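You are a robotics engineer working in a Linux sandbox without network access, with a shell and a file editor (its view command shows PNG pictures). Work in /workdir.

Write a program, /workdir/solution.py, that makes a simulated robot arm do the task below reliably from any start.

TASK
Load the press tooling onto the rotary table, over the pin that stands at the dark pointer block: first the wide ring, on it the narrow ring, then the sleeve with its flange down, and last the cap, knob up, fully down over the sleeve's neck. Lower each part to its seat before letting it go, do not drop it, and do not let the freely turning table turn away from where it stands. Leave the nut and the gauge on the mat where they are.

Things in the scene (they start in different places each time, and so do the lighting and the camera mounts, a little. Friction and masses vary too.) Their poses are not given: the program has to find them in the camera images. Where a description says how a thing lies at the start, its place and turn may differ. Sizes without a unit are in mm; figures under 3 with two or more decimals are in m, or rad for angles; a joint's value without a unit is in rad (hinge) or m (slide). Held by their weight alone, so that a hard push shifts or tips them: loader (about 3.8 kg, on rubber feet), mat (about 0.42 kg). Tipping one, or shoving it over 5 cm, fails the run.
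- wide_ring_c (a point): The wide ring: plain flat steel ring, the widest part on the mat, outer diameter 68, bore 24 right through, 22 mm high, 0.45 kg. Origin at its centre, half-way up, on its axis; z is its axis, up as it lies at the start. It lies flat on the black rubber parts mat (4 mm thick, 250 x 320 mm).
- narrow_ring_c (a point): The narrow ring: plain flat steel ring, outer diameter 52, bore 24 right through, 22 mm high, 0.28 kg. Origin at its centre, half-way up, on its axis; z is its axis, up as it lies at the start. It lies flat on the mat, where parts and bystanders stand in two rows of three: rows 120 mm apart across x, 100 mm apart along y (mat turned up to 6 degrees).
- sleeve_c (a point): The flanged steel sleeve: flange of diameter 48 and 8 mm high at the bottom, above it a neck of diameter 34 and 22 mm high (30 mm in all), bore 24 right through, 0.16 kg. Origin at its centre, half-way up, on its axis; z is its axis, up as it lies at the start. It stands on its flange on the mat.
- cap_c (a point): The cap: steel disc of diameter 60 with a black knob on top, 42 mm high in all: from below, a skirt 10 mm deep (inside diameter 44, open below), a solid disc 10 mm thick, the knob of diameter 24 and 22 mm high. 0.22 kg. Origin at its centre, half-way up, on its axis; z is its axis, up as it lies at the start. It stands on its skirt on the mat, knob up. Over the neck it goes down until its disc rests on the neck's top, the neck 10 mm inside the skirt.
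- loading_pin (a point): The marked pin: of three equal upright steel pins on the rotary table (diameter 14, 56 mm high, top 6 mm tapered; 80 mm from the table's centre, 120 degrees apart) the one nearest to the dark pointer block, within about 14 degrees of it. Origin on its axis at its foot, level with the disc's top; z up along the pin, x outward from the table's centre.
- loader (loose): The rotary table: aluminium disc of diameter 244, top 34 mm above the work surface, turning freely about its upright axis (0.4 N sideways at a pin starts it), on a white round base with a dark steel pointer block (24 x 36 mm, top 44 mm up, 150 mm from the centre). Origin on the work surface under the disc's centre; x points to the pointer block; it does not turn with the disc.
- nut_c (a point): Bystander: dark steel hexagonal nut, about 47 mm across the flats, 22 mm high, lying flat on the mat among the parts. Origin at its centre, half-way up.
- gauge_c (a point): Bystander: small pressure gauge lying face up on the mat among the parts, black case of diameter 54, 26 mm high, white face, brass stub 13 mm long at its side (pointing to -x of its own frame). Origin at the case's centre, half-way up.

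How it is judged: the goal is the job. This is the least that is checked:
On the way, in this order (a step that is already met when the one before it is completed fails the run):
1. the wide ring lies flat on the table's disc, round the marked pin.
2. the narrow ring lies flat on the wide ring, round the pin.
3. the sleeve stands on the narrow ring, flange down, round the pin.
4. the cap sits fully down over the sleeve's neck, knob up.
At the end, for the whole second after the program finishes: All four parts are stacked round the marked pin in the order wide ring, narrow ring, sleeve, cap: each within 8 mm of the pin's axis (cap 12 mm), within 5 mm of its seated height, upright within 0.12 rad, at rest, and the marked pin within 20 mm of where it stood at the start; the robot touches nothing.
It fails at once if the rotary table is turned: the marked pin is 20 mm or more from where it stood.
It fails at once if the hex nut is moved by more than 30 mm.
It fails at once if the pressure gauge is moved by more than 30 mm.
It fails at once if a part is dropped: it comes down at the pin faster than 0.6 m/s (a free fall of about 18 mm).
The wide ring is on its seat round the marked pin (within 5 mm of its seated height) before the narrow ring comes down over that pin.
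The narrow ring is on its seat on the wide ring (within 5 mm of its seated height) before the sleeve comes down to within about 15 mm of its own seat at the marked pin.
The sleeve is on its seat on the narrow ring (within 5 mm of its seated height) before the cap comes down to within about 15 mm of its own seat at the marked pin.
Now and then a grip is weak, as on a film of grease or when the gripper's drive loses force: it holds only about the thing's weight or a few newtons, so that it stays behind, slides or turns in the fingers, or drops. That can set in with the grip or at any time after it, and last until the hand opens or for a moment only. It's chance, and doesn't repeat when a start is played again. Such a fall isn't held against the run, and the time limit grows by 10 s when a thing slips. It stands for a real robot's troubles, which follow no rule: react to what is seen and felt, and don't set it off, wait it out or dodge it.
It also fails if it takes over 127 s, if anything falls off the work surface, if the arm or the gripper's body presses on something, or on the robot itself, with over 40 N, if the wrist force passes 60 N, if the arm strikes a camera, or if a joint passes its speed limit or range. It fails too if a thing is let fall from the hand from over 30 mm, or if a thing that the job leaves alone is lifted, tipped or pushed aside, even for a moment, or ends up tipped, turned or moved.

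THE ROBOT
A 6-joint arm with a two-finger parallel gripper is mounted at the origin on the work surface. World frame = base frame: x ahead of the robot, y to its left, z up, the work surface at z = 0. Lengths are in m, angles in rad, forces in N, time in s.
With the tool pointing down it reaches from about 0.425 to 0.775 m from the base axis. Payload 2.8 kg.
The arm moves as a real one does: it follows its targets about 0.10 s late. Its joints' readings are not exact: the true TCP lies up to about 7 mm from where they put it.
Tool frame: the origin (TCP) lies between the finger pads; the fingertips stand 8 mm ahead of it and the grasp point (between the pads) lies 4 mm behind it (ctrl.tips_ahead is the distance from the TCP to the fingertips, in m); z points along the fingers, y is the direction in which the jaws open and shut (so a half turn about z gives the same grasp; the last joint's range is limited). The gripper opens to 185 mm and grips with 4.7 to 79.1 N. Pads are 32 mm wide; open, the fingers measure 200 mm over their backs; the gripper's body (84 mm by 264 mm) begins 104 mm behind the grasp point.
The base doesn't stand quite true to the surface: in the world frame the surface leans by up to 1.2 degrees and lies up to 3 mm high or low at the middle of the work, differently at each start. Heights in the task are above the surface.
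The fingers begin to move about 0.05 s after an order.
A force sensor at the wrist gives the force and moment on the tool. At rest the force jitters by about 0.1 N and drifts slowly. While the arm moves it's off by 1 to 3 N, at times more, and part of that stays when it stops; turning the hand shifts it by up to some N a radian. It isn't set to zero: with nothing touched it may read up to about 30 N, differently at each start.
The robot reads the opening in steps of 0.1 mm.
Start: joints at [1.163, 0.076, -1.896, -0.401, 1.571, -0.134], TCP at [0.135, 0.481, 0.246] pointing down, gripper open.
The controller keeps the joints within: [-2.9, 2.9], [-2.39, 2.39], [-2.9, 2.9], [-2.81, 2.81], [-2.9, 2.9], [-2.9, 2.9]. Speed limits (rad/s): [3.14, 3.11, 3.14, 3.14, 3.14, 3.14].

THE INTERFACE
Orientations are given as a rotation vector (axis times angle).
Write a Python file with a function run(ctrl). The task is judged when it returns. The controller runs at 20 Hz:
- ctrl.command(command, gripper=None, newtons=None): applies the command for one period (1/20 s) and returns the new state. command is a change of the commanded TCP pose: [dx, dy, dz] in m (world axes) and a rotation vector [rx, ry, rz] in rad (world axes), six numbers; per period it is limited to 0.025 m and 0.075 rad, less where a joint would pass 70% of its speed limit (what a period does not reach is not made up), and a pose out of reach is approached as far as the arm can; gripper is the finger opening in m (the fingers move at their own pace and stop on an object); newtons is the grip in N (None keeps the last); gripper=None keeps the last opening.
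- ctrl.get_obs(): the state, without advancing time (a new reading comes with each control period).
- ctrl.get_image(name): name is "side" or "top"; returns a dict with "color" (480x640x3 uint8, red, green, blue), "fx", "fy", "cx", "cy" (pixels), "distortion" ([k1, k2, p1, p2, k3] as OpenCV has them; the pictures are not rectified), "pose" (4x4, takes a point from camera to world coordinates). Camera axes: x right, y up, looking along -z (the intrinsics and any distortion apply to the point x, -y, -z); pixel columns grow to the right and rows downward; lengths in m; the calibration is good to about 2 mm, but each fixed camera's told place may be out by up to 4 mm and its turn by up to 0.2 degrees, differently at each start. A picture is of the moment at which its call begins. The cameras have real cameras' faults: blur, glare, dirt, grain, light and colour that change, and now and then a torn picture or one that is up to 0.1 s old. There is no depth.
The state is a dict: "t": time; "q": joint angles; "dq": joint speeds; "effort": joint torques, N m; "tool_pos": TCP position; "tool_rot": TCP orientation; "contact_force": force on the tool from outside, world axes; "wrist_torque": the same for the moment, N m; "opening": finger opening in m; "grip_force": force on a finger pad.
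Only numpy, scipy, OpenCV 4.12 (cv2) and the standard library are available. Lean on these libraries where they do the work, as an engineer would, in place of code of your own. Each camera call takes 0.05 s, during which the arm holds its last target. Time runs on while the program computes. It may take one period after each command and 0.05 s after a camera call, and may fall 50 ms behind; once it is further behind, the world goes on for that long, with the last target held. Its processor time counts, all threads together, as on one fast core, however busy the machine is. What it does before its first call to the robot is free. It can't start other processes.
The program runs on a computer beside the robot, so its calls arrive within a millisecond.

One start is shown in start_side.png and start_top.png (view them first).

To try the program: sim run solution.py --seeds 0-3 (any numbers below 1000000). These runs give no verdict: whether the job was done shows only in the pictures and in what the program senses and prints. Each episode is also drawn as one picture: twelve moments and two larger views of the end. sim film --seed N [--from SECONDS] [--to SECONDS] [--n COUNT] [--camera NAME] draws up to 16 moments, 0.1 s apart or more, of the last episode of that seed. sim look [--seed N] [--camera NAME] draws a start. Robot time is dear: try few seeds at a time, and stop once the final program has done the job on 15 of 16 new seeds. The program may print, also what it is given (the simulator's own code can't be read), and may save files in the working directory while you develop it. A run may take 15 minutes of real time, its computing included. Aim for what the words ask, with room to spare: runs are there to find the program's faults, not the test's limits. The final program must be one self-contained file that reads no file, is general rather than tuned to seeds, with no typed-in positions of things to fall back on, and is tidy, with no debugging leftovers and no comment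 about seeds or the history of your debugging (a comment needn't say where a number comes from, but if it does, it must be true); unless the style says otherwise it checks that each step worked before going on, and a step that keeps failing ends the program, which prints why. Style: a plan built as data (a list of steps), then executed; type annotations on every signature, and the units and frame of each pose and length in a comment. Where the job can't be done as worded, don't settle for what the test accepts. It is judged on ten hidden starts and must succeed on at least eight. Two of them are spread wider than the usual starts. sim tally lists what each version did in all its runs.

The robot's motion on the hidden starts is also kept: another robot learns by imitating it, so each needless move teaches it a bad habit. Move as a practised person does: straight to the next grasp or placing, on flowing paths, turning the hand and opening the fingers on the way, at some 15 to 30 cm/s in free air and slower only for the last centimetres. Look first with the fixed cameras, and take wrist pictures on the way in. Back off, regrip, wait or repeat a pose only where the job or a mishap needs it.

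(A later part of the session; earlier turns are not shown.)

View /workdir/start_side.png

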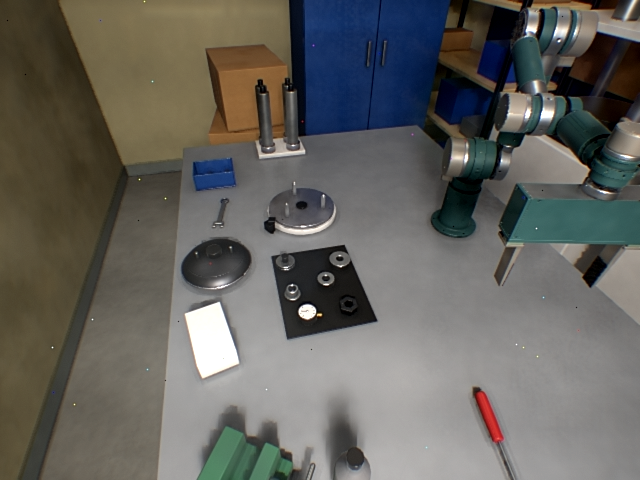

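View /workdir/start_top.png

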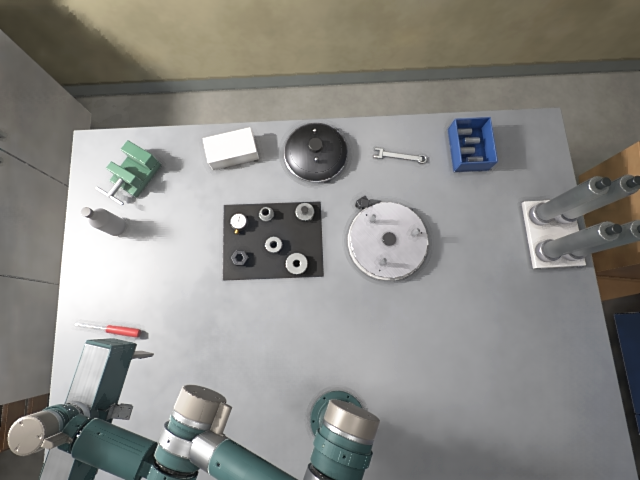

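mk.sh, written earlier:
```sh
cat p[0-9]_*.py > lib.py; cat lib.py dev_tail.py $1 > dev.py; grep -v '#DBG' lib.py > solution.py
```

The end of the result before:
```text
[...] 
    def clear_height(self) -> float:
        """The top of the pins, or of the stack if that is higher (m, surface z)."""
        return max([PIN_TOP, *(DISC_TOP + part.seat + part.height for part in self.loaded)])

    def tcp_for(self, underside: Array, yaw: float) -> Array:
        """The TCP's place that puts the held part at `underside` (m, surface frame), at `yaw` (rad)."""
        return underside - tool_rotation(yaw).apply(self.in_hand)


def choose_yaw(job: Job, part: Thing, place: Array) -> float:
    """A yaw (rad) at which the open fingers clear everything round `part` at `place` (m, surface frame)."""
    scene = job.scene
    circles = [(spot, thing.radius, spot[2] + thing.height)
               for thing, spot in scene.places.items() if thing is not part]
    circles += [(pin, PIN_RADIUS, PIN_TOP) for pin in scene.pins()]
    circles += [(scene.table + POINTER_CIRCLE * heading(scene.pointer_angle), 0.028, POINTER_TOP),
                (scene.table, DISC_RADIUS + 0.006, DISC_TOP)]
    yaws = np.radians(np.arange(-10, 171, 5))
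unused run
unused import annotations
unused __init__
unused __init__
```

```bash
cd /workdir && sh mk.sh && wc -l solution.py && sim run solution.py --seeds 20-23
```

```bash
cd /workdir && cat p4_arm.py p5_job.py
```

```text
1137 solution.py
seed 20: ran (37.52 s, 0.57 s of it while the program computed)
  peaks (forces smoothed over 0.04 s; joint_speed as a share of its limit): {'wrist_N': 12.8, 'joint_speed': 0.29}
  printed:
    All four parts are seated round the marked pin.
seed 21: ran (37.8 s, 0.65 s of it while the program computed)
  peaks (forces smoothed over 0.04 s; joint_speed as a share of its limit): {'wrist_N': 8.46, 'joint_speed': 0.38}
  printed:
    All four parts are seated round the marked pin.
seed 22: ran (37.58 s, 0.68 s of it while the program computed)
  peaks (forces smoothed over 0.04 s; joint_speed as a share of its limit): {'wrist_N': 7.47, 'joint_speed': 0.29}
  printed:
    All four parts are seated round the marked pin.
seed 23: ran (37.03 s, 0.58 s of it while the program computed)
  peaks (forces smoothed over 0.04 s; joint_speed as a share of its limit): {'wrist_N': 7.25, 'joint_speed': 0.24}
  printed:
    All four parts are seated round the marked pin.
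seed 20 drawn, picture: /workdir/pics/film_38_20.png
seed 21 drawn, picture: /workdir/pics/film_38_21.png
seed 22 drawn, picture: /workdir/pics/film_38_22.png
seed 23 drawn, picture: /workdir/pics/film_38_23.png
4 run
```

```text

# ---------------------------------------------------------------- moving the arm

PERIOD = 0.05            # s
CRUISE_SPEED = 0.28      # m/s
ACCELERATION = 0.6       # m/s^2
TURN_SPEED = 1.1         # rad/s
INNER_REACH = 0.44       # m from the base's axis that paths keep
FORCE_GUARD = 12.0       # N of unexpected force that stop a free move


class Mishap(Exception):
    """Something went wrong that another try may put right; the message says what."""


@dataclass(frozen=True)
class Waypoint:
    """A corner of a path."""
    place: Array                   # of the TCP: m, surface frame
    speed: float = CRUISE_SPEED    # m/s, the limit on the way to it
    blend_in: float = 0.0          # m before it at which its rounding begins
    blend_out: float = 0.0         # m after it at which its rounding ends


def round_corners(start: Array, waypoints: Sequence[Waypoint]) -> tuple[Array, Array]:
    """Dense points (m, surface frame) along the rounded path, and the speed limit (m/s) at each."""
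    corners = [start, *(waypoint.place for waypoint in waypoints)]
    t = np.linspace(0, 1, 30)[1:, None]
    points, limits = [start[None]], [[waypoints[0].speed]]
    for i, waypoint in enumerate(waypoints):
        here, corner, beyond = points[-1][-1], corners[i + 1], corners[min(i + 2, len(waypoints))]
        back, ahead = here - corner, beyond - corner
        enter = corner + back * min(1, waypoint.blend_in / (np.linalg.norm(back) + 1e-9))
        leave = corner + ahead * min(0.5, waypoint.blend_out / (np.linalg.norm(ahead) + 1e-9))
        points += [here + t * (enter - here), (1 - t) ** 2 * enter + 2 * t * (1 - t) * corner + t ** 2 * leave]
        limits += [np.full(len(t), waypoint.speed), np.full(len(t), CRUISE_SPEED)]
    path = np.vstack(points)
    distinct = np.linalg.norm(np.diff(path, axis=0, prepend=np.inf), axis=1) > 1e-6
    return path[distinct], np.concatenate(limits)[distinct]


def time_path(path: Array, limits: Array, yaws: tuple[float, float], end_speed: float) -> Array:
    """One row of x, y, z (m, surface frame) and yaw (rad) per period, starting from rest."""
    moves = np.diff(path, axis=0)
    lengths = np.linalg.norm(moves, axis=1)
    across = np.concatenate([[0], np.cumsum(np.linalg.norm(moves[:, :2], axis=1) + 1e-3 * lengths)])
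    yaw = yaws[0] + (yaws[1] - yaws[0]) * across / across[-1]
    bend = np.linalg.norm(np.diff(moves / lengths[:, None], axis=0), axis=1) * 2 / (lengths[1:] + lengths[:-1])
    speed = np.minimum(limits, np.concatenate([[0], np.sqrt(1.5 * ACCELERATION / (bend + 1e-9)), [end_speed]]))
    speed[1:] = np.minimum(speed[1:], TURN_SPEED * lengths / (np.abs(np.diff(yaw)) + 1e-9))
    for i, length in enumerate(lengths):
        speed[i + 1] = min(speed[i + 1], np.sqrt(speed[i] ** 2 + 2 * ACCELERATION * length))
    for i, length in reversed(list(enumerate(lengths))):
        speed[i] = min(speed[i], np.sqrt(speed[i + 1] ** 2 + 2 * ACCELERATION * length))
    times = np.concatenate([[0], np.cumsum(2 * lengths / (speed[1:] + speed[:-1]))])
    ticks = np.linspace(0, times[-1], int(np.ceil(times[-1] / PERIOD)) + 1)[1:]
    return np.column_stack([np.interp(ticks, times, column) for column in (*path.T, yaw)])


def tool_rotation(yaw: float) -> Rotation:
    """The tool pointing straight down with its x axis at `yaw` (rad, surface frame)."""
    return Rotation.from_euler("xz", [np.pi, yaw])


class Arm:
    """The robot and its cameras, in the surface frame and with the arm's error taken out."""

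    def __init__(self, ctrl: Any, corrections: list[Array]) -> None:
        self.ctrl, self.corrections = ctrl, corrections
        self.level = corrections[0]                      # 4x4, world to surface frame, m
        self.state = ctrl.get_obs()
        self.forces = [self.state["contact_force"]]      # N, world axes, one per period
        self.sightings: list[tuple[Array, Array]] = []   # TCP as read, and as seen less read: m
        start = self.reading()
        self.sent_place = start[:3, 3]                   # the controller's target: m, surface frame
        self.sent_rotation = Rotation.from_matrix(start[:3, :3])
        self.yaw = float(np.arctan2(start[1, 0], start[0, 0]))    # rad, of the target's x axis
        self.stride = np.zeros(3)                        # m that the target moved in the last period

    def reading(self) -> Array:
        """The tool's pose according to the joints (4x4, m, tool to surface frame)."""
        return self.level @ make_pose(self.state["tool_rot"], self.state["tool_pos"], 0 * UP)

    def error_at(self, place: Array) -> tuple[Array, float]:
        """The TCP as seen less as read near `place`, and the doubt in that (m, surface frame).

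        This is Gaussian-process regression on the sightings so far.
        """
        spread, reach, noise = 0.005, 0.5, 0.0006    # m
        if not self.sightings:
            return np.zeros(3), spread
        places, errors = (np.array(column) for column in zip(*self.sightings))
        kernel = np.exp(-0.5 * (cdist(np.vstack([places, place]), places) / reach) ** 2)
        gains = np.linalg.solve(kernel[:-1] + (noise / spread) ** 2 * np.eye(len(places)), kernel[-1])
        return gains @ errors, spread * float(np.sqrt(max(0.0, 1 - gains @ kernel[-1])))

    def place(self) -> Array:
        """Where the TCP is (m, surface frame)."""
        read = self.reading()[:3, 3]
        return read + self.error_at(read)[0]

    def target(self) -> Array:
        """Where the TCP has been sent (m, surface frame)."""
        return self.sent_place + self.error_at(self.sent_place)[0]

    def force(self) -> Array:
        """The mean wrist force over the last few periods, with the sensor's offset (N, world axes)."""
        return np.mean(self.forces[-4:], axis=0)

    def command(self, stride: Array, yaw: float, opening: float | None = None,
                newtons: float | None = None) -> None:
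        """One period: move the target by `stride` (m, surface frame) and turn it to `yaw` (rad)."""
        turn = (tool_rotation(yaw) * self.sent_rotation.inv()).as_rotvec()
        turn[:2] = np.clip(turn[:2], -0.002, 0.002)
        to_world = self.level[:3, :3].T
        self.state = self.ctrl.command(np.concatenate([to_world @ stride, to_world @ turn]), opening, newtons)
        self.forces.append(self.state["contact_force"])
        self.sent_place, self.sent_rotation = self.sent_place + stride, Rotation.from_rotvec(turn) * self.sent_rotation
        self.yaw, self.stride = yaw, stride

    def hold(self, periods: int, opening: float | None = None, newtons: float | None = None) -> None:
        """Keep still, while the fingers go to `opening` (m)."""
        for _ in range(periods):
            self.command(np.zeros(3), self.yaw, opening, newtons)

    def brake(self) -> None:
        """Come smoothly to rest."""
        while (speed := np.linalg.norm(self.stride) / PERIOD) > 0:
            self.command(self.stride * max(0, 1 - 2 * ACCELERATION * PERIOD / speed), self.yaw)

    def stop_short(self) -> None:
        """Stop at once, by taking the target back to where the arm has got to in height."""
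        self.command((self.reading()[2, 3] - self.sent_place[2]) * UP, self.yaw)
        self.stride = np.zeros(3)

    def follow(self, waypoints: Sequence[Waypoint], yaw: float, end_speed: float = 0.0,
               each_period: Callable[[], float | None] = lambda: None) -> None:
        """Flow through the waypoints, turning to `yaw` (rad) on the way and ending at `end_speed` (m/s).

        `each_period` may raise a Mishap, or return a new opening (m) for the fingers.
        """
        as_read = [replace(each, place=each.place - self.error_at(each.place)[0]) for each in waypoints]
        path, limits = round_corners(self.sent_place, as_read)
        if len(path) < 3:    # already there
            return
        for count, (*place, angle) in enumerate(time_path(path, limits, (self.yaw, yaw), end_speed)):
            self.command(np.array(place) - self.sent_place, angle, each_period())
            jolt = self.forces[-1] - np.median(self.forces[-6:], axis=0)
            if count > 5 and np.linalg.norm(jolt) > FORCE_GUARD:
                self.stop_short()
                raise Mishap("the hand met something on its way")
        if np.linalg.norm((self.reading()[:3, 3] - self.sent_place)[:2]) > 0.010:
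            self.hold(6)
            self.sent_place = self.reading()[:3, 3]
            raise Mishap("the arm did not get where it was sent")

    def look(self, count: int) -> list[View]:
        """The top and the side view, each the mean of `count` pictures."""
        views = take_views(self.ctrl, count, self.corrections)
        self.state = self.ctrl.get_obs()
        return views

    def sight_hand(self, views: Sequence[View]) -> bool:
        """Learn the arm's error here from views of the resting hand; False if it was not seen."""
        guess = self.reading()
        read = guess[:3, 3].copy()
        guess[:3, 3] = self.place()
        seen = find_hand(views, guess, self.state["q"][0])
        print('  sight %.2f'%self.state['t'], (read*1e3).round(), 'pred', ((guess[:3,3]-read)*1e3).round(1), 'seen', None if seen is None else ((seen[:3,3]-read)*1e3).round(1), np.round(find_hand.dbg[0],2)) #DBG
        if seen is None or np.linalg.norm(seen[:3, 3] - guess[:3, 3]) > 0.004 + 3 * self.error_at(read)[1]:
            return False
        self.sightings.append((read, seen[:3, 3] - read))
        return True


def take_views(ctrl: Any, count: int, corrections: Sequence[Array]) -> list[View]:
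    """The top and the side view; `corrections` (4x4, m) take their told poses to the surface frame."""
    return [make_view([ctrl.get_image(name) for _ in range(count)], correction)
            for name, correction in zip(("top", "side"), corrections)]


# ---------------------------------------------------------------- the steps

GRIP_FORCE = 20.0        # N: ample for the parts, yet they slide before a jam overloads the wrist
LIGHT_GRIP = 5.0         # N: lets the pads slide down a part that is standing on something
FINGER_GAP = 0.010       # m between each open finger and the part
SQUEEZE = 0.012          # m by which the closing fingers are sent past the part's width
FINGER_SIZE = np.array([0.032, 0.010])    # m, a fingertip along the tool's x and y
FACING_YAW = np.pi / 2   # rad, surface frame: the side camera faces the gripper's body
WRIST_LIMIT = 2.7        # rad that the last joint is kept within
MAX_DOUBT = 0.0015       # m of doubt in the hand's place above which it is sighted before the pin
TOUCH_FORCE = 6.0        # N upward that count as a part touching down
PRESS_FORCE = 17.0       # N upward: more than the pads' friction under the light grip
SIDE_FORCE = 4.0         # N sideways to which a part on its way down gives way
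SEAT_TOLERANCE = 0.005   # m above its seat within which a touch counts as seated
MAX_SLIDE = 0.020        # m that a part can slide down the pads and still be held
OVER_PIN = 0.006         # m from the pin's axis within which a falling part goes over it
STAYED_BEHIND = 0.023    # m: a part lost before the hand has risen this far has hardly been lifted
CAREFUL_SPEED = 0.03     # m/s of the fingers down beside a part that has fallen
REACH = (0.33, 0.80)     # m from the base's axis within which a fallen part is tried for
MAX_MISHAPS = 4          # that are put right for each part


@dataclass
class Job:
    """All that the steps share. Places are in m, in the surface frame."""
    arm: Arm
    scene: Scene
    homes: dict[Thing, Array]                        # where each thing stood at the start
    loaded: list[Thing] = field(default_factory=list)
    mishaps: Counter[Thing] = field(default_factory=Counter)
    held_opening: float | None = None                # m, as read on gripping; None if nothing is held
    slip_place: Array | None = None                  # of the TCP when the last grip gave way, if it did
    free_force: Array = field(default_factory=lambda: np.zeros(3))    # N, world axes: with the part in the air
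    in_hand: Array = field(default_factory=lambda: np.zeros(3))    # the held part's underside: m, tool frame

    def clear_height(self) -> float:
        """The top of the pins, or of the stack if that is higher (m, surface z)."""
        return max([PIN_TOP, *(DISC_TOP + part.seat + part.height for part in self.loaded)])

    def tcp_for(self, underside: Array, yaw: float) -> Array:
        """The TCP's place that puts the held part at `underside` (m, surface frame), at `yaw` (rad)."""
        return underside - tool_rotation(yaw).apply(self.in_hand)


def choose_yaw(job: Job, part: Thing, place: Array) -> float:
    """A yaw (rad) at which the open fingers clear everything round `part` at `place` (m, surface frame)."""
    scene = job.scene
    circles = [(spot, thing.radius, spot[2] + thing.height)
               for thing, spot in scene.places.items() if thing is not part]
    circles += [(pin, PIN_RADIUS, PIN_TOP) for pin in scene.pins()]
    circles += [(scene.table + POINTER_CIRCLE * heading(scene.pointer_angle), 0.028, POINTER_TOP),
                (scene.table, DISC_RADIUS + 0.006, DISC_TOP)]
    yaws = np.radians(np.arange(-10, 171, 5))
    yaws = yaws[np.abs(np.arctan2(place[1], place[0]) - yaws) < WRIST_LIMIT]
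    finger = [0, part.grip_width / 2 + FINGER_GAP + FINGER_SIZE[1] / 2]
    room = np.full(len(yaws), 0.010)
    for centre, radius, top in circles:
        offset = (centre - place) * [1, 1, 0]
        if top > place[2] + part.tip_height - 0.003 and np.linalg.norm(offset) > 0.015:
            local = np.abs(np.column_stack([heading(yaws) @ offset, heading(yaws + np.pi / 2) @ offset]))
            gaps = np.maximum(np.abs(local - finger) - FINGER_SIZE / 2, 0)
            room = np.minimum(room, np.linalg.norm(gaps, axis=1) - radius)
    best = np.argmax(room - 0.002 * np.abs(yaws - FACING_YAW) - 0.001 * np.abs(yaws - job.arm.yaw))
    print('  yaw',part.name,np.degrees(yaws[best]).round(),room[best].round(4)) #DBG
    if room[best] < -0.004:    # the sizes above are generous by about this much
        raise StepFailed(f"there is no room for the fingers round the {part.name}")
    return float(yaws[best])


def arch(start: Array, end: Array, cruise: float, rise: float, fall: float) -> list[Waypoint]:
    """Up from `start`, across at height `cruise` and down to `end` (m, surface frame).

    The top `rise` and `fall` (m) of the two uprights are rounded off.
    """
    over_start, over_end = np.array([*start[:2], max(cruise, start[2])]), np.array([*end[:2], cruise])
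    waypoints = [Waypoint(over_start, blend_in=rise, blend_out=0.08)] if start[2] < cruise - 0.002 else []
    span = over_end - over_start
    share = np.clip(-(over_start[:2] @ span[:2]) / (span[:2] @ span[:2] + 1e-9), 0, 1)
    nearest = over_start + share * span
    if 0.1 < share < 0.9 and np.linalg.norm(nearest[:2]) < INNER_REACH:
        nearest[:2] *= (INNER_REACH + 0.02) / np.linalg.norm(nearest[:2])
        waypoints.append(Waypoint(nearest, blend_in=0.2, blend_out=0.2))
    return [*waypoints, Waypoint(over_end, blend_in=0.09, blend_out=fall), Waypoint(end)]


def sight_at_rest(arm: Arm) -> None:
    """Let the arm settle and locate the hand, with more pictures if the light is poor."""
    arm.hold(3)
    if not any(arm.sight_hand(arm.look(count)) for count in (2, 4, 8)):
        raise StepFailed("the cameras do not show the hand")


def check_held(job: Job, part: Thing) -> None:
    """Raise a Mishap if the fingers have closed further since they gripped the part."""
    if job.arm.state["opening"] < job.held_opening - 0.003:
        job.held_opening, job.slip_place = None, job.arm.place()
        raise Mishap(f"the {part.name} slipped out of the fingers")


def descend(job: Job, part: Thing, goal: Array, force: float, depth: float, top_speed: float) -> float | None:
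    """Lower the held part towards the TCP place `goal` (m, surface frame), giving way sideways.

    Returns the height (m) above the goal at which `force` (N) was met, or None if it was
    not met down to `depth` (m) below the goal. `top_speed` is in m/s.
    """
    arm, free, goal = job.arm, job.free_force, goal.copy()
    while (height := arm.place()[2] - goal[2]) > -depth:
        check_held(job, part)
        push = arm.forces[-1] - free
        if push[2] > force:
            print('  touch %.2f'%arm.state['t'],part.name,((arm.place()-goal)*1e3).round(1),push.round(1)) #DBG
            arm.stop_short()
            if height < SEAT_TOLERANCE or arm.forces[-1][2] - free[2] > force / 2:
                return height
        elif np.linalg.norm(push[:2]) > SIDE_FORCE:
            print('  side',push.round(1),round(height*1e3)) #DBG
            goal[:2] += 0.0007 * push[:2] / np.linalg.norm(push[:2])
        to_go = goal - arm.target()
        speed = min(top_speed, np.interp(-to_go[2], [0.003, 0.016], [0.018, 0.08]),
                    max(0, -arm.stride[2] / PERIOD) + ACCELERATION * PERIOD)
        arm.command(np.append(np.clip(to_go[:2], -0.0015, 0.0015), -speed * PERIOD), arm.yaw)
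    arm.stop_short()
    return None


def open_fingers(job: Job, part: Thing) -> None:
    """Open the fingers clear of the part, sighting the hand meanwhile."""
    arm = job.arm
    width = arm.state["opening"] if arm.state["grip_force"] > 1 else 0.0
    opening = max(part.grip_width, width) + 2 * FINGER_GAP
    job.held_opening = None
    arm.hold(2, opening)
    arm.sight_hand(arm.look(1))
    for _ in range(20):
        if arm.state["opening"] > opening - FINGER_GAP:
            return
        arm.hold(1)
    raise StepFailed("the fingers do not open")


def grasp_place(job: Job, part: Thing) -> Array:
    """The TCP's place for gripping the part where it stands (m, surface frame)."""
    return job.scene.places[part] + (part.tip_height + job.arm.ctrl.tips_ahead) * UP


def reach_for(job: Job, part: Thing) -> None:
    """Bring the open fingers down on either side of the part."""
    arm, place = job.arm, job.scene.places[part]
    yaw, opening = choose_yaw(job, part, place), part.grip_width + 2 * FINGER_GAP
    grasp = grasp_place(job, part)
    above = place + (part.height + 0.028 + arm.ctrl.tips_ahead) * UP
    clear = job.clear_height() + 0.005 + arm.ctrl.tips_ahead

    def open_when_clear() -> float | None:
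        return opening if arm.place()[2] > clear else None

    path = arch(arm.target(), above, max(clear + 0.025, above[2] + 0.010), 0.022, 0.05)
    if arm.error_at(grasp)[1] > 2 * MAX_DOUBT:
        arm.follow(path, yaw, each_period=open_when_clear)
        sight_at_rest(arm)
        path = [Waypoint(above - 0.015 * UP, blend_in=0.008, blend_out=0.008)]
    if job.mishaps[part]:    # a fallen part may lean, and so stand higher than it seems
        path += [Waypoint(above - 0.016 * UP), Waypoint(grasp, CAREFUL_SPEED)]
    else:
        path += [Waypoint(grasp + 0.008 * UP, 0.12), Waypoint(grasp, 0.04)]
    arm.follow(path, yaw, each_period=open_when_clear)


def grip(job: Job, part: Thing) -> None:
    """Close the fingers, and note from the cameras just how the part sits in them."""
    arm = job.arm
    arm.hold(3, part.grip_width - SQUEEZE, GRIP_FORCE)
    arm.sight_hand(arm.look(2))
    print('  grip',arm.state['opening'],arm.state['grip_force']) #DBG
    if abs(arm.state["opening"] - part.grip_width) > 0.005:
        raise Mishap(f"the fingers did not close on the {part.name}")
    job.in_hand = tool_rotation(arm.yaw).inv().apply(job.scene.places[part] - arm.place()) * [1, 0, 1]
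    if arm.state["grip_force"] < GRIP_FORCE / 2:
        job.slip_place = arm.place()
        raise Mishap(f"the grip on the {part.name} is weak")
    job.held_opening = arm.state["opening"]


def carry_over(job: Job, part: Thing, place: Array, end_speed: float) -> None:
    """Take the held part over `place` (m, surface frame), just clear of the pins; `end_speed` is in m/s."""
    yaw = choose_yaw(job, part, place)
    hover = job.tcp_for(np.array([*place[:2], job.clear_height() + 0.014]), yaw)
    job.arm.follow(arch(job.arm.target(), hover, hover[2] + 0.020, 0.035, 0.020), yaw, end_speed,
                   each_period=lambda: check_held(job, part))
    job.free_force = job.arm.force()


def carry(job: Job, part: Thing) -> None:
    """Take the part to the marked pin, and sight the hand there unless its error is already known."""
    seat = job.scene.seat(part)
    sure = job.arm.error_at(seat + 0.04 * UP)[1] < MAX_DOUBT
    carry_over(job, part, seat, 0.05 if sure else 0.0)
    if not sure:
        sight_at_rest(job.arm)


def lower(job: Job, part: Thing) -> None:
    """Lower the part round the pin until it is felt to touch its seat."""
    arm, seat = job.arm, job.scene.seat(part)
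    goal = job.tcp_for(seat, arm.yaw)
    height = descend(job, part, goal, TOUCH_FORCE, 0.014, 0.07)
    if height is None:
        raise Mishap(f"the {part.name} met no seat")
    if height > MAX_SLIDE:
        raise Mishap(f"the {part.name} caught on the pin")
    if height > SEAT_TOLERANCE:
        # Either it has slid down the pads and is seated, or it is caught. Only in the first
        # case can the fingers slide all the way down to where they belong.
        print(f"The {part.name} touched {1000 * height:.0f} mm early: feeling for its seat.")
        arm.hold(2, part.grip_width - SQUEEZE, LIGHT_GRIP)
        if descend(job, part, goal, PRESS_FORCE, 0.003, 0.015) is not None:
            arm.hold(2, part.grip_width - SQUEEZE, GRIP_FORCE)
            raise Mishap(f"the {part.name} caught above its seat")


def release(job: Job, part: Thing) -> None:
    """Let go of the seated part, and after the last one lift the hand clear."""
    arm = job.arm
    open_fingers(job, part)
    job.scene.places[part] = job.scene.seat(part)
    if part is PARTS[-1]:
        arm.follow([Waypoint(arm.target() + 0.05 * UP)], arm.yaw)
        arm.hold(3)
    job.loaded.append(part)


def follow_down(job: Job, part: Thing) -> None:
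    """Lower the open fingers after a part that has stayed behind, or slipped over the marked pin."""
    arm, scene = job.arm, job.scene
    if scene.from_pin(job.slip_place) < OVER_PIN:
        scene.places[part] = scene.seat(part)
    else:    # the pads have dragged it most of the way that they moved sideways
        drag = job.slip_place - job.tcp_for(scene.places[part], arm.yaw)
        scene.places[part] = scene.places[part] + drag * [0.8, 0.8, 0]
    job.slip_place = None
    grasp = grasp_place(job, part)
    level = np.array([*grasp[:2], min(arm.target()[2], grasp[2] + 0.018)])
    arm.follow([Waypoint(level, 0.1, 0.004, 0.004), Waypoint(grasp, CAREFUL_SPEED)], arm.yaw)


def put_back(job: Job, part: Thing) -> None:
    """Stand a part that would not go on back on the mat, and forget the sightings that misled it."""
    arm = job.arm
    carry_over(job, part, job.homes[part], 0.05)
    descend(job, part, job.tcp_for(job.homes[part], arm.yaw), TOUCH_FORCE, 0.006, 0.07)
    arm.sightings = [each for each in arm.sightings if job.scene.from_pin(each[0]) > 0.05]


def look_again(job: Job, part: Thing) -> None:
    """Move the arm out of the cameras' way, and find where the part and the marked pin now are."""
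    arm, scene = job.arm, job.scene
    near, job.slip_place = arm.place(), None
    bearing, height = np.arctan2(near[1], near[0]), job.clear_height() + 0.05
    for swing in (-0.45, 0.6) if bearing > -0.25 else (0.55, 1.0):    # rad about the base
        aside = (INNER_REACH + 0.03) * heading(bearing + swing) + height * UP
        arm.follow(arch(arm.target(), aside, height, 0.03, 0.0), float(np.clip(arm.yaw, 1.0, 1.8)))
        views = arm.look(3)
        scene.pin_angle = find_pin_angle(views, scene.table, scene.pin_angle, 0.25)
        place = find_fallen(views, scene, part, near)
        if place is None and scene.from_pin(near) < 0.05:
            place = scene.seat(part)
        if place is not None:
            break
    else:
        raise StepFailed(f"the {part.name} is not to be seen standing upright")
    print('  found',(place*1e3).round(1),'pin',(scene.seat(part)*1e3).round(1)) #DBG
    if not REACH[0] < np.linalg.norm(place[:2]) < REACH[1]:
        raise StepFailed(f"the {part.name} has come down out of reach")
    scene.places[part] = place


# ---------------------------------------------------------------- the plan

@dataclass(frozen=True)
class Step:
    """One entry of the plan: an action, and the part it is done with."""
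    action: Callable[[Job, Thing], None]
    part: Thing


LOAD = (reach_for, grip, carry, lower, release)
CONFIRM = (reach_for, grip, release)    # a part thought to be on its seat: the grip's width shows it


def plan_loading(job: Job) -> list[Step]:
    """The steps for the parts still to be loaded, in order."""
    return [Step(action, part) for part in PARTS if part not in job.loaded
            for action in (CONFIRM if job.scene.from_pin(job.scene.places[part]) < OVER_PIN else LOAD)]


def plan_recovery(job: Job, part: Thing) -> list[Step]:
    """The steps after a mishap, up to where the part is seated or its place is known again."""
    slip = job.slip_place
    if job.held_opening is not None:
        actions = (put_back, open_fingers, look_again)
    elif slip is not None and job.scene.from_pin(slip) < OVER_PIN:
        actions = (open_fingers, follow_down, grip, release)
    elif slip is not None and np.linalg.norm(slip - grasp_place(job, part)) < STAYED_BEHIND:
        actions = (open_fingers, follow_down, grip, carry, lower, release)
    else:
        actions = (open_fingers, look_again)
    return [Step(action, part) for action in actions]


def execute(job: Job) -> None:
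    """Do the plan's steps in order; after a mishap, recover and plan what is left."""
    plan = plan_loading(job)
    while plan:
        step = plan.pop(0)
        try:
            step.action(job, step.part)
        except Mishap as mishap:
            print(f"Mishap at {job.arm.state['t']:.1f} s: {mishap}.")
            job.arm.brake()
            job.mishaps[step.part] += 1
            if job.mishaps[step.part] > MAX_MISHAPS:
                raise StepFailed(f"the {step.part.name} could not be loaded in {MAX_MISHAPS + 1} tries") from mishap
            plan = plan_recovery(job, step.part)
        plan = plan or plan_loading(job)


def survey(ctrl: Any) -> Scene:
    """Find the scene from the start pose, with more pictures if the first do not show it."""
    as_told = [np.eye(4), np.eye(4)]
    try:
        return find_scene(take_views(ctrl, 4, as_told))
    except StepFailed:
        return find_scene(take_views(ctrl, 12, as_told))


def run(ctrl: Any) -> None:
    """Load the four parts, or print why that could not be done."""
    cv2.setNumThreads(1)
    try:
        scene = survey(ctrl)
        job = Job(Arm(ctrl, scene.corrections), scene, dict(scene.places))
        run.job = job #DBG
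        execute(job)
        print("All four parts are seated round the marked pin.")
    except StepFailed as reason:
        print(f"Stopped: {reason}.")
```

View /workdir/pics/film_38_20.png

View /workdir/pics/film_38_21.png

View /workdir/pics/film_38_22.png

View /workdir/pics/film_38_23.png

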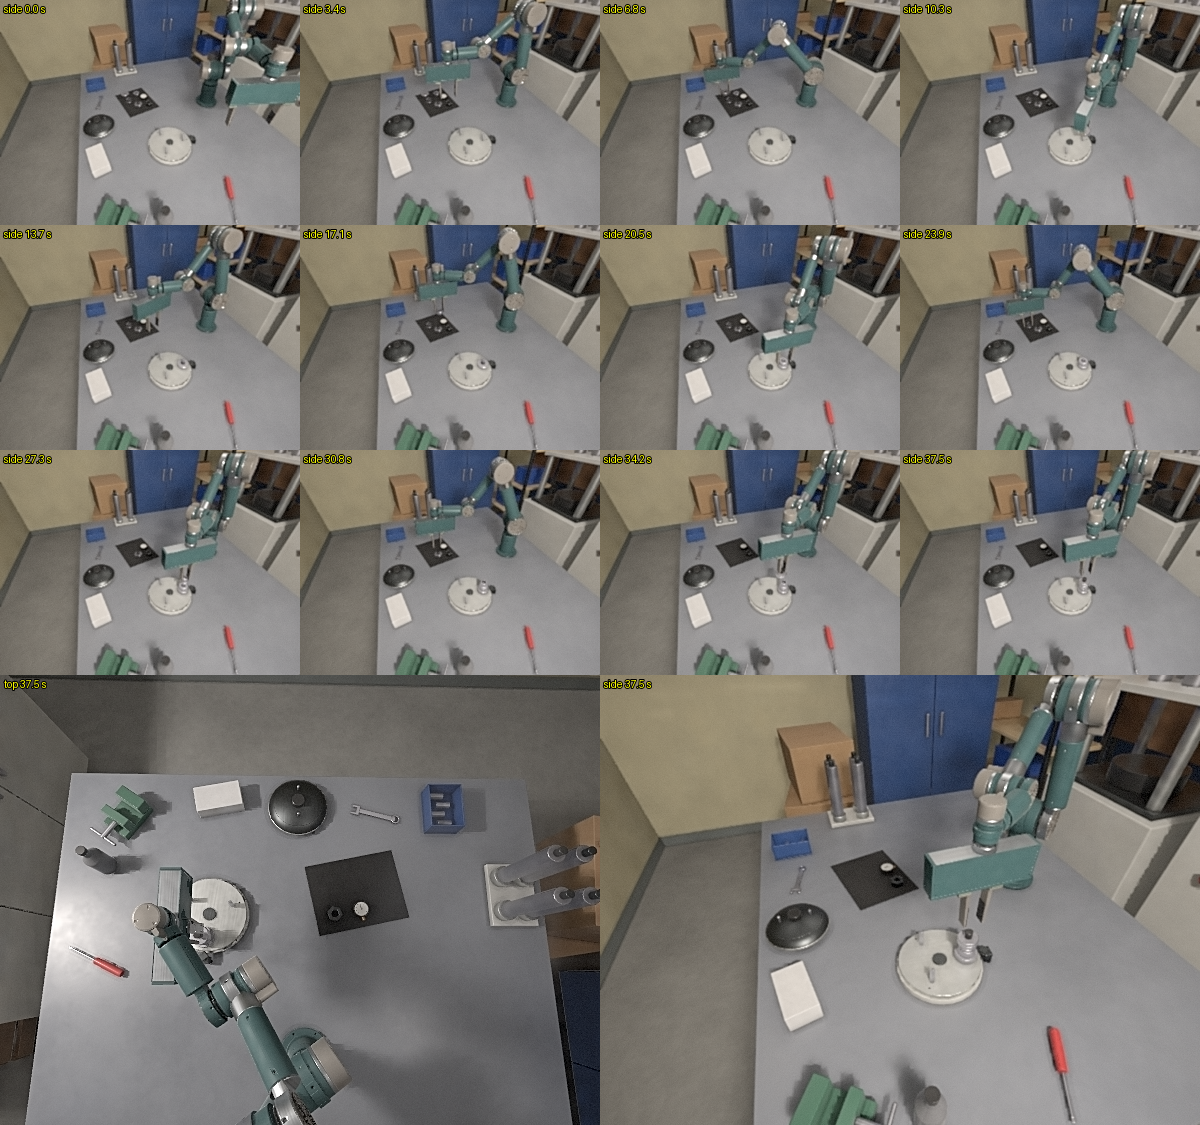

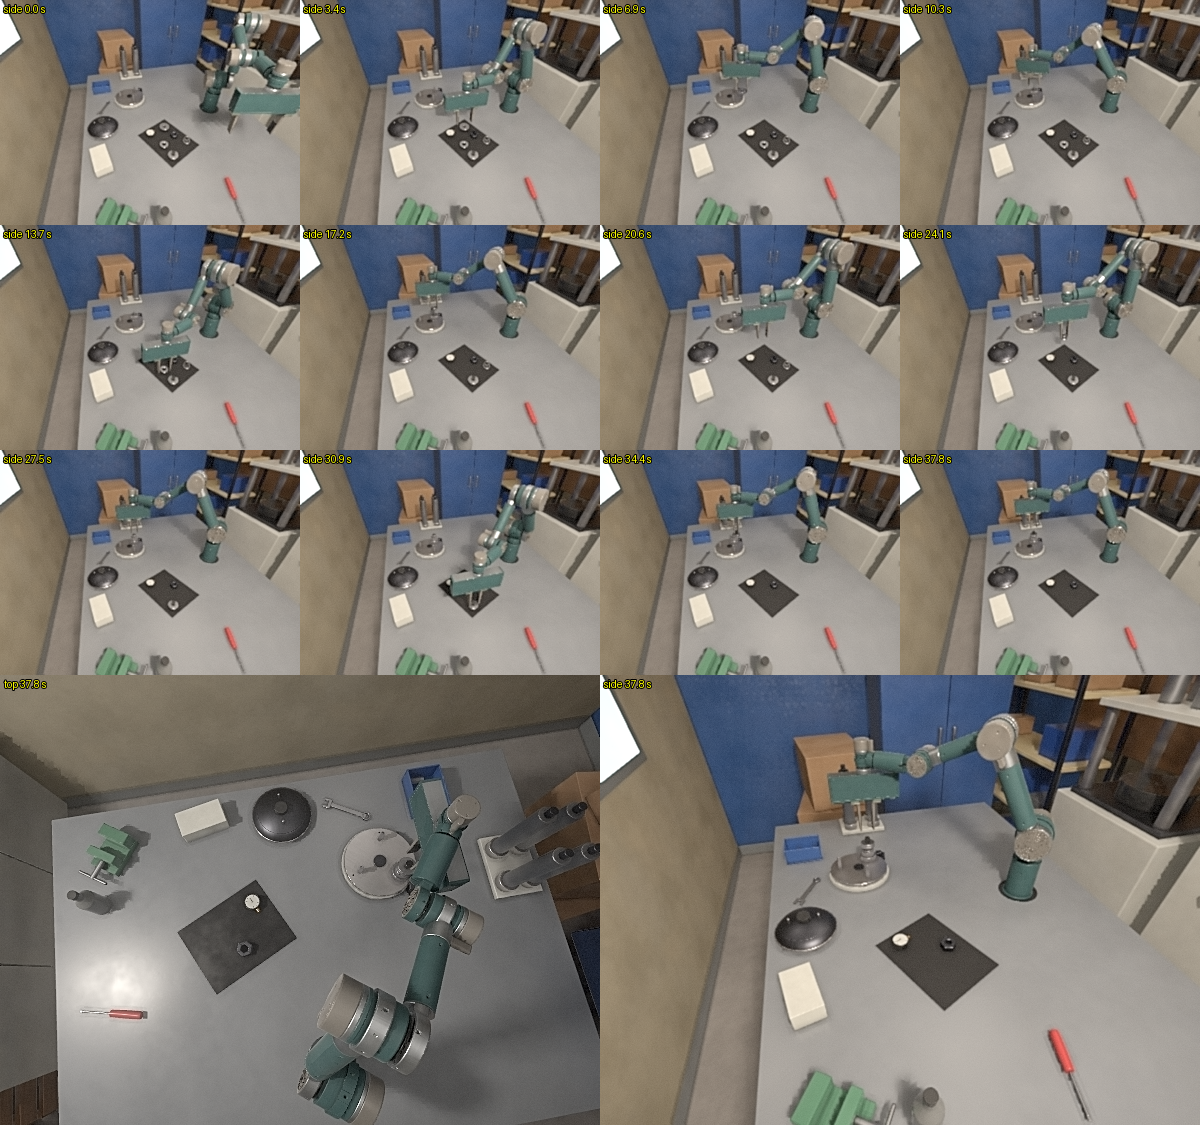

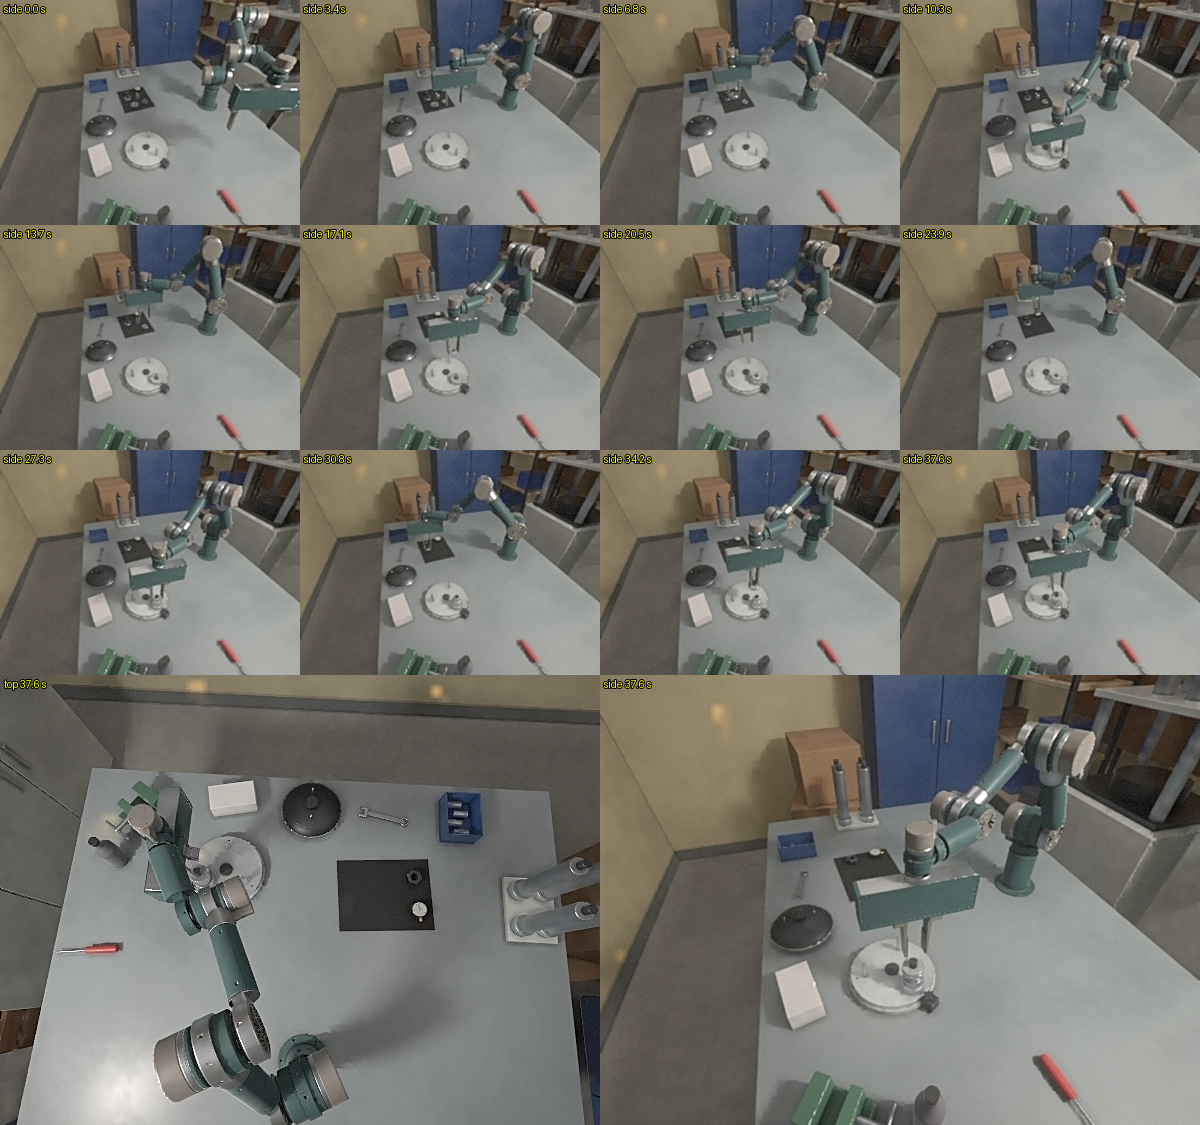

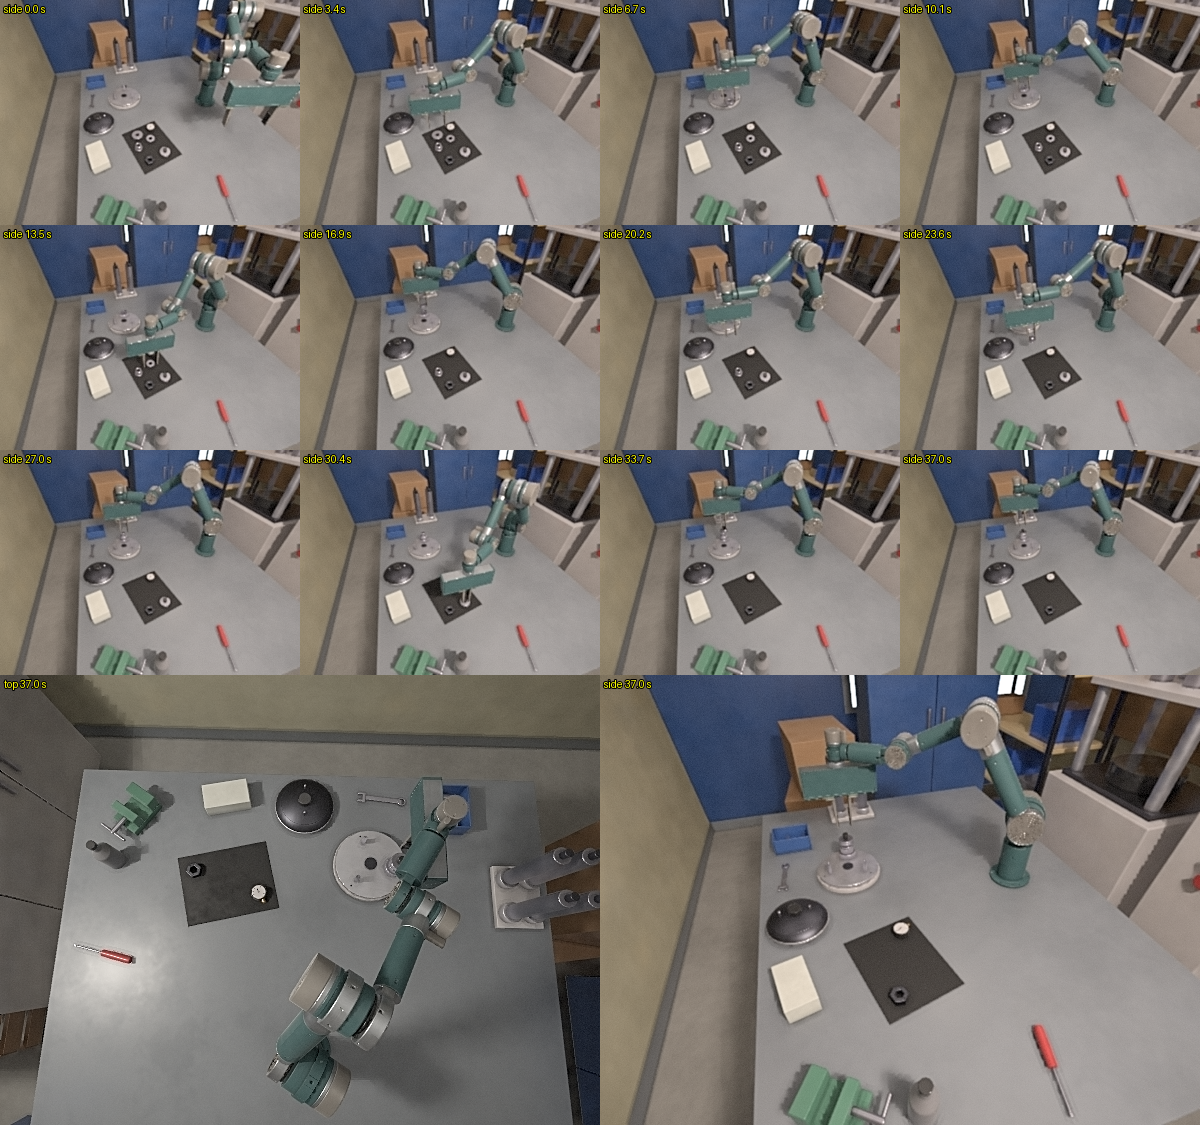

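```bash
cd /workdir && sim run solution.py --seeds 24-29; sim look --seed 21 --camera top; sim look --seed 23 --camera top
```

```text
seed 24: ran (37.73 s, 0.68 s of it while the program computed)
  peaks (forces smoothed over 0.04 s; joint_speed as a share of its limit): {'wrist_N': 10.75, 'joint_speed': 0.27}
  printed:
    All four parts are seated round the marked pin.
seed 25: ran (39.49 s, 0.99 s of it while the program computed)
  peaks (forces smoothed over 0.04 s; joint_speed as a share of its limit): {'wrist_N': 11.58, 'joint_speed': 0.43}
  printed:
    Mishap at 13.3 s: the narrow ring slipped out of the fingers.
    Mishap at 22.3 s: the sleeve slipped out of the fingers.
    All four parts are seated round the marked pin.
seed 26: ran (33.81 s, 0.66 s of it while the program computed)
  peaks (forces smoothed over 0.04 s; joint_speed as a share of its limit): {'wrist_N': 8.51, 'joint_speed': 0.37}
  printed:
    All four parts are seated round the marked pin.
seed 27: ran (32.55 s, 0.6 s of it while the program computed)
  peaks (forces smoothed over 0.04 s; joint_speed as a share of its limit): {'wrist_N': 7.26, 'joint_speed': 0.32}
  printed:
    All four parts are seated round the marked pin.
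seed 28: ran (33.97 s, 0.62 s of it while the program computed)
  peaks (forces smoothed over 0.04 s; joint_speed as a share of its limit): {'wrist_N': 8.58, 'joint_speed': 0.27}
  printed:
    All four parts are seated round the marked pin.
seed 29: ran (37.75 s, 0.6 s of it while the program computed)
  peaks (forces smoothed over 0.04 s; joint_speed as a share of its limit): {'wrist_N': 9.87, 'joint_speed': 0.33}
  printed:
    Mishap at 21.4 s: the sleeve slipped out of the fingers.
    All four parts are seated round the marked pin.
seed 24 drawn, picture: /workdir/pics/film_44_24.png
seed 25 drawn, picture: /workdir/pics/film_44_25.png
seed 26 drawn, picture: /workdir/pics/film_44_26.png
seed 27 drawn, picture: /workdir/pics/film_44_27.png
seed 28 drawn, picture: /workdir/pics/film_44_28.png
seed 29 drawn, picture: /workdir/pics/film_44_29.png
6 run
picture: /workdir/pics/look_2.png
picture: /workdir/pics/look_3.png
```

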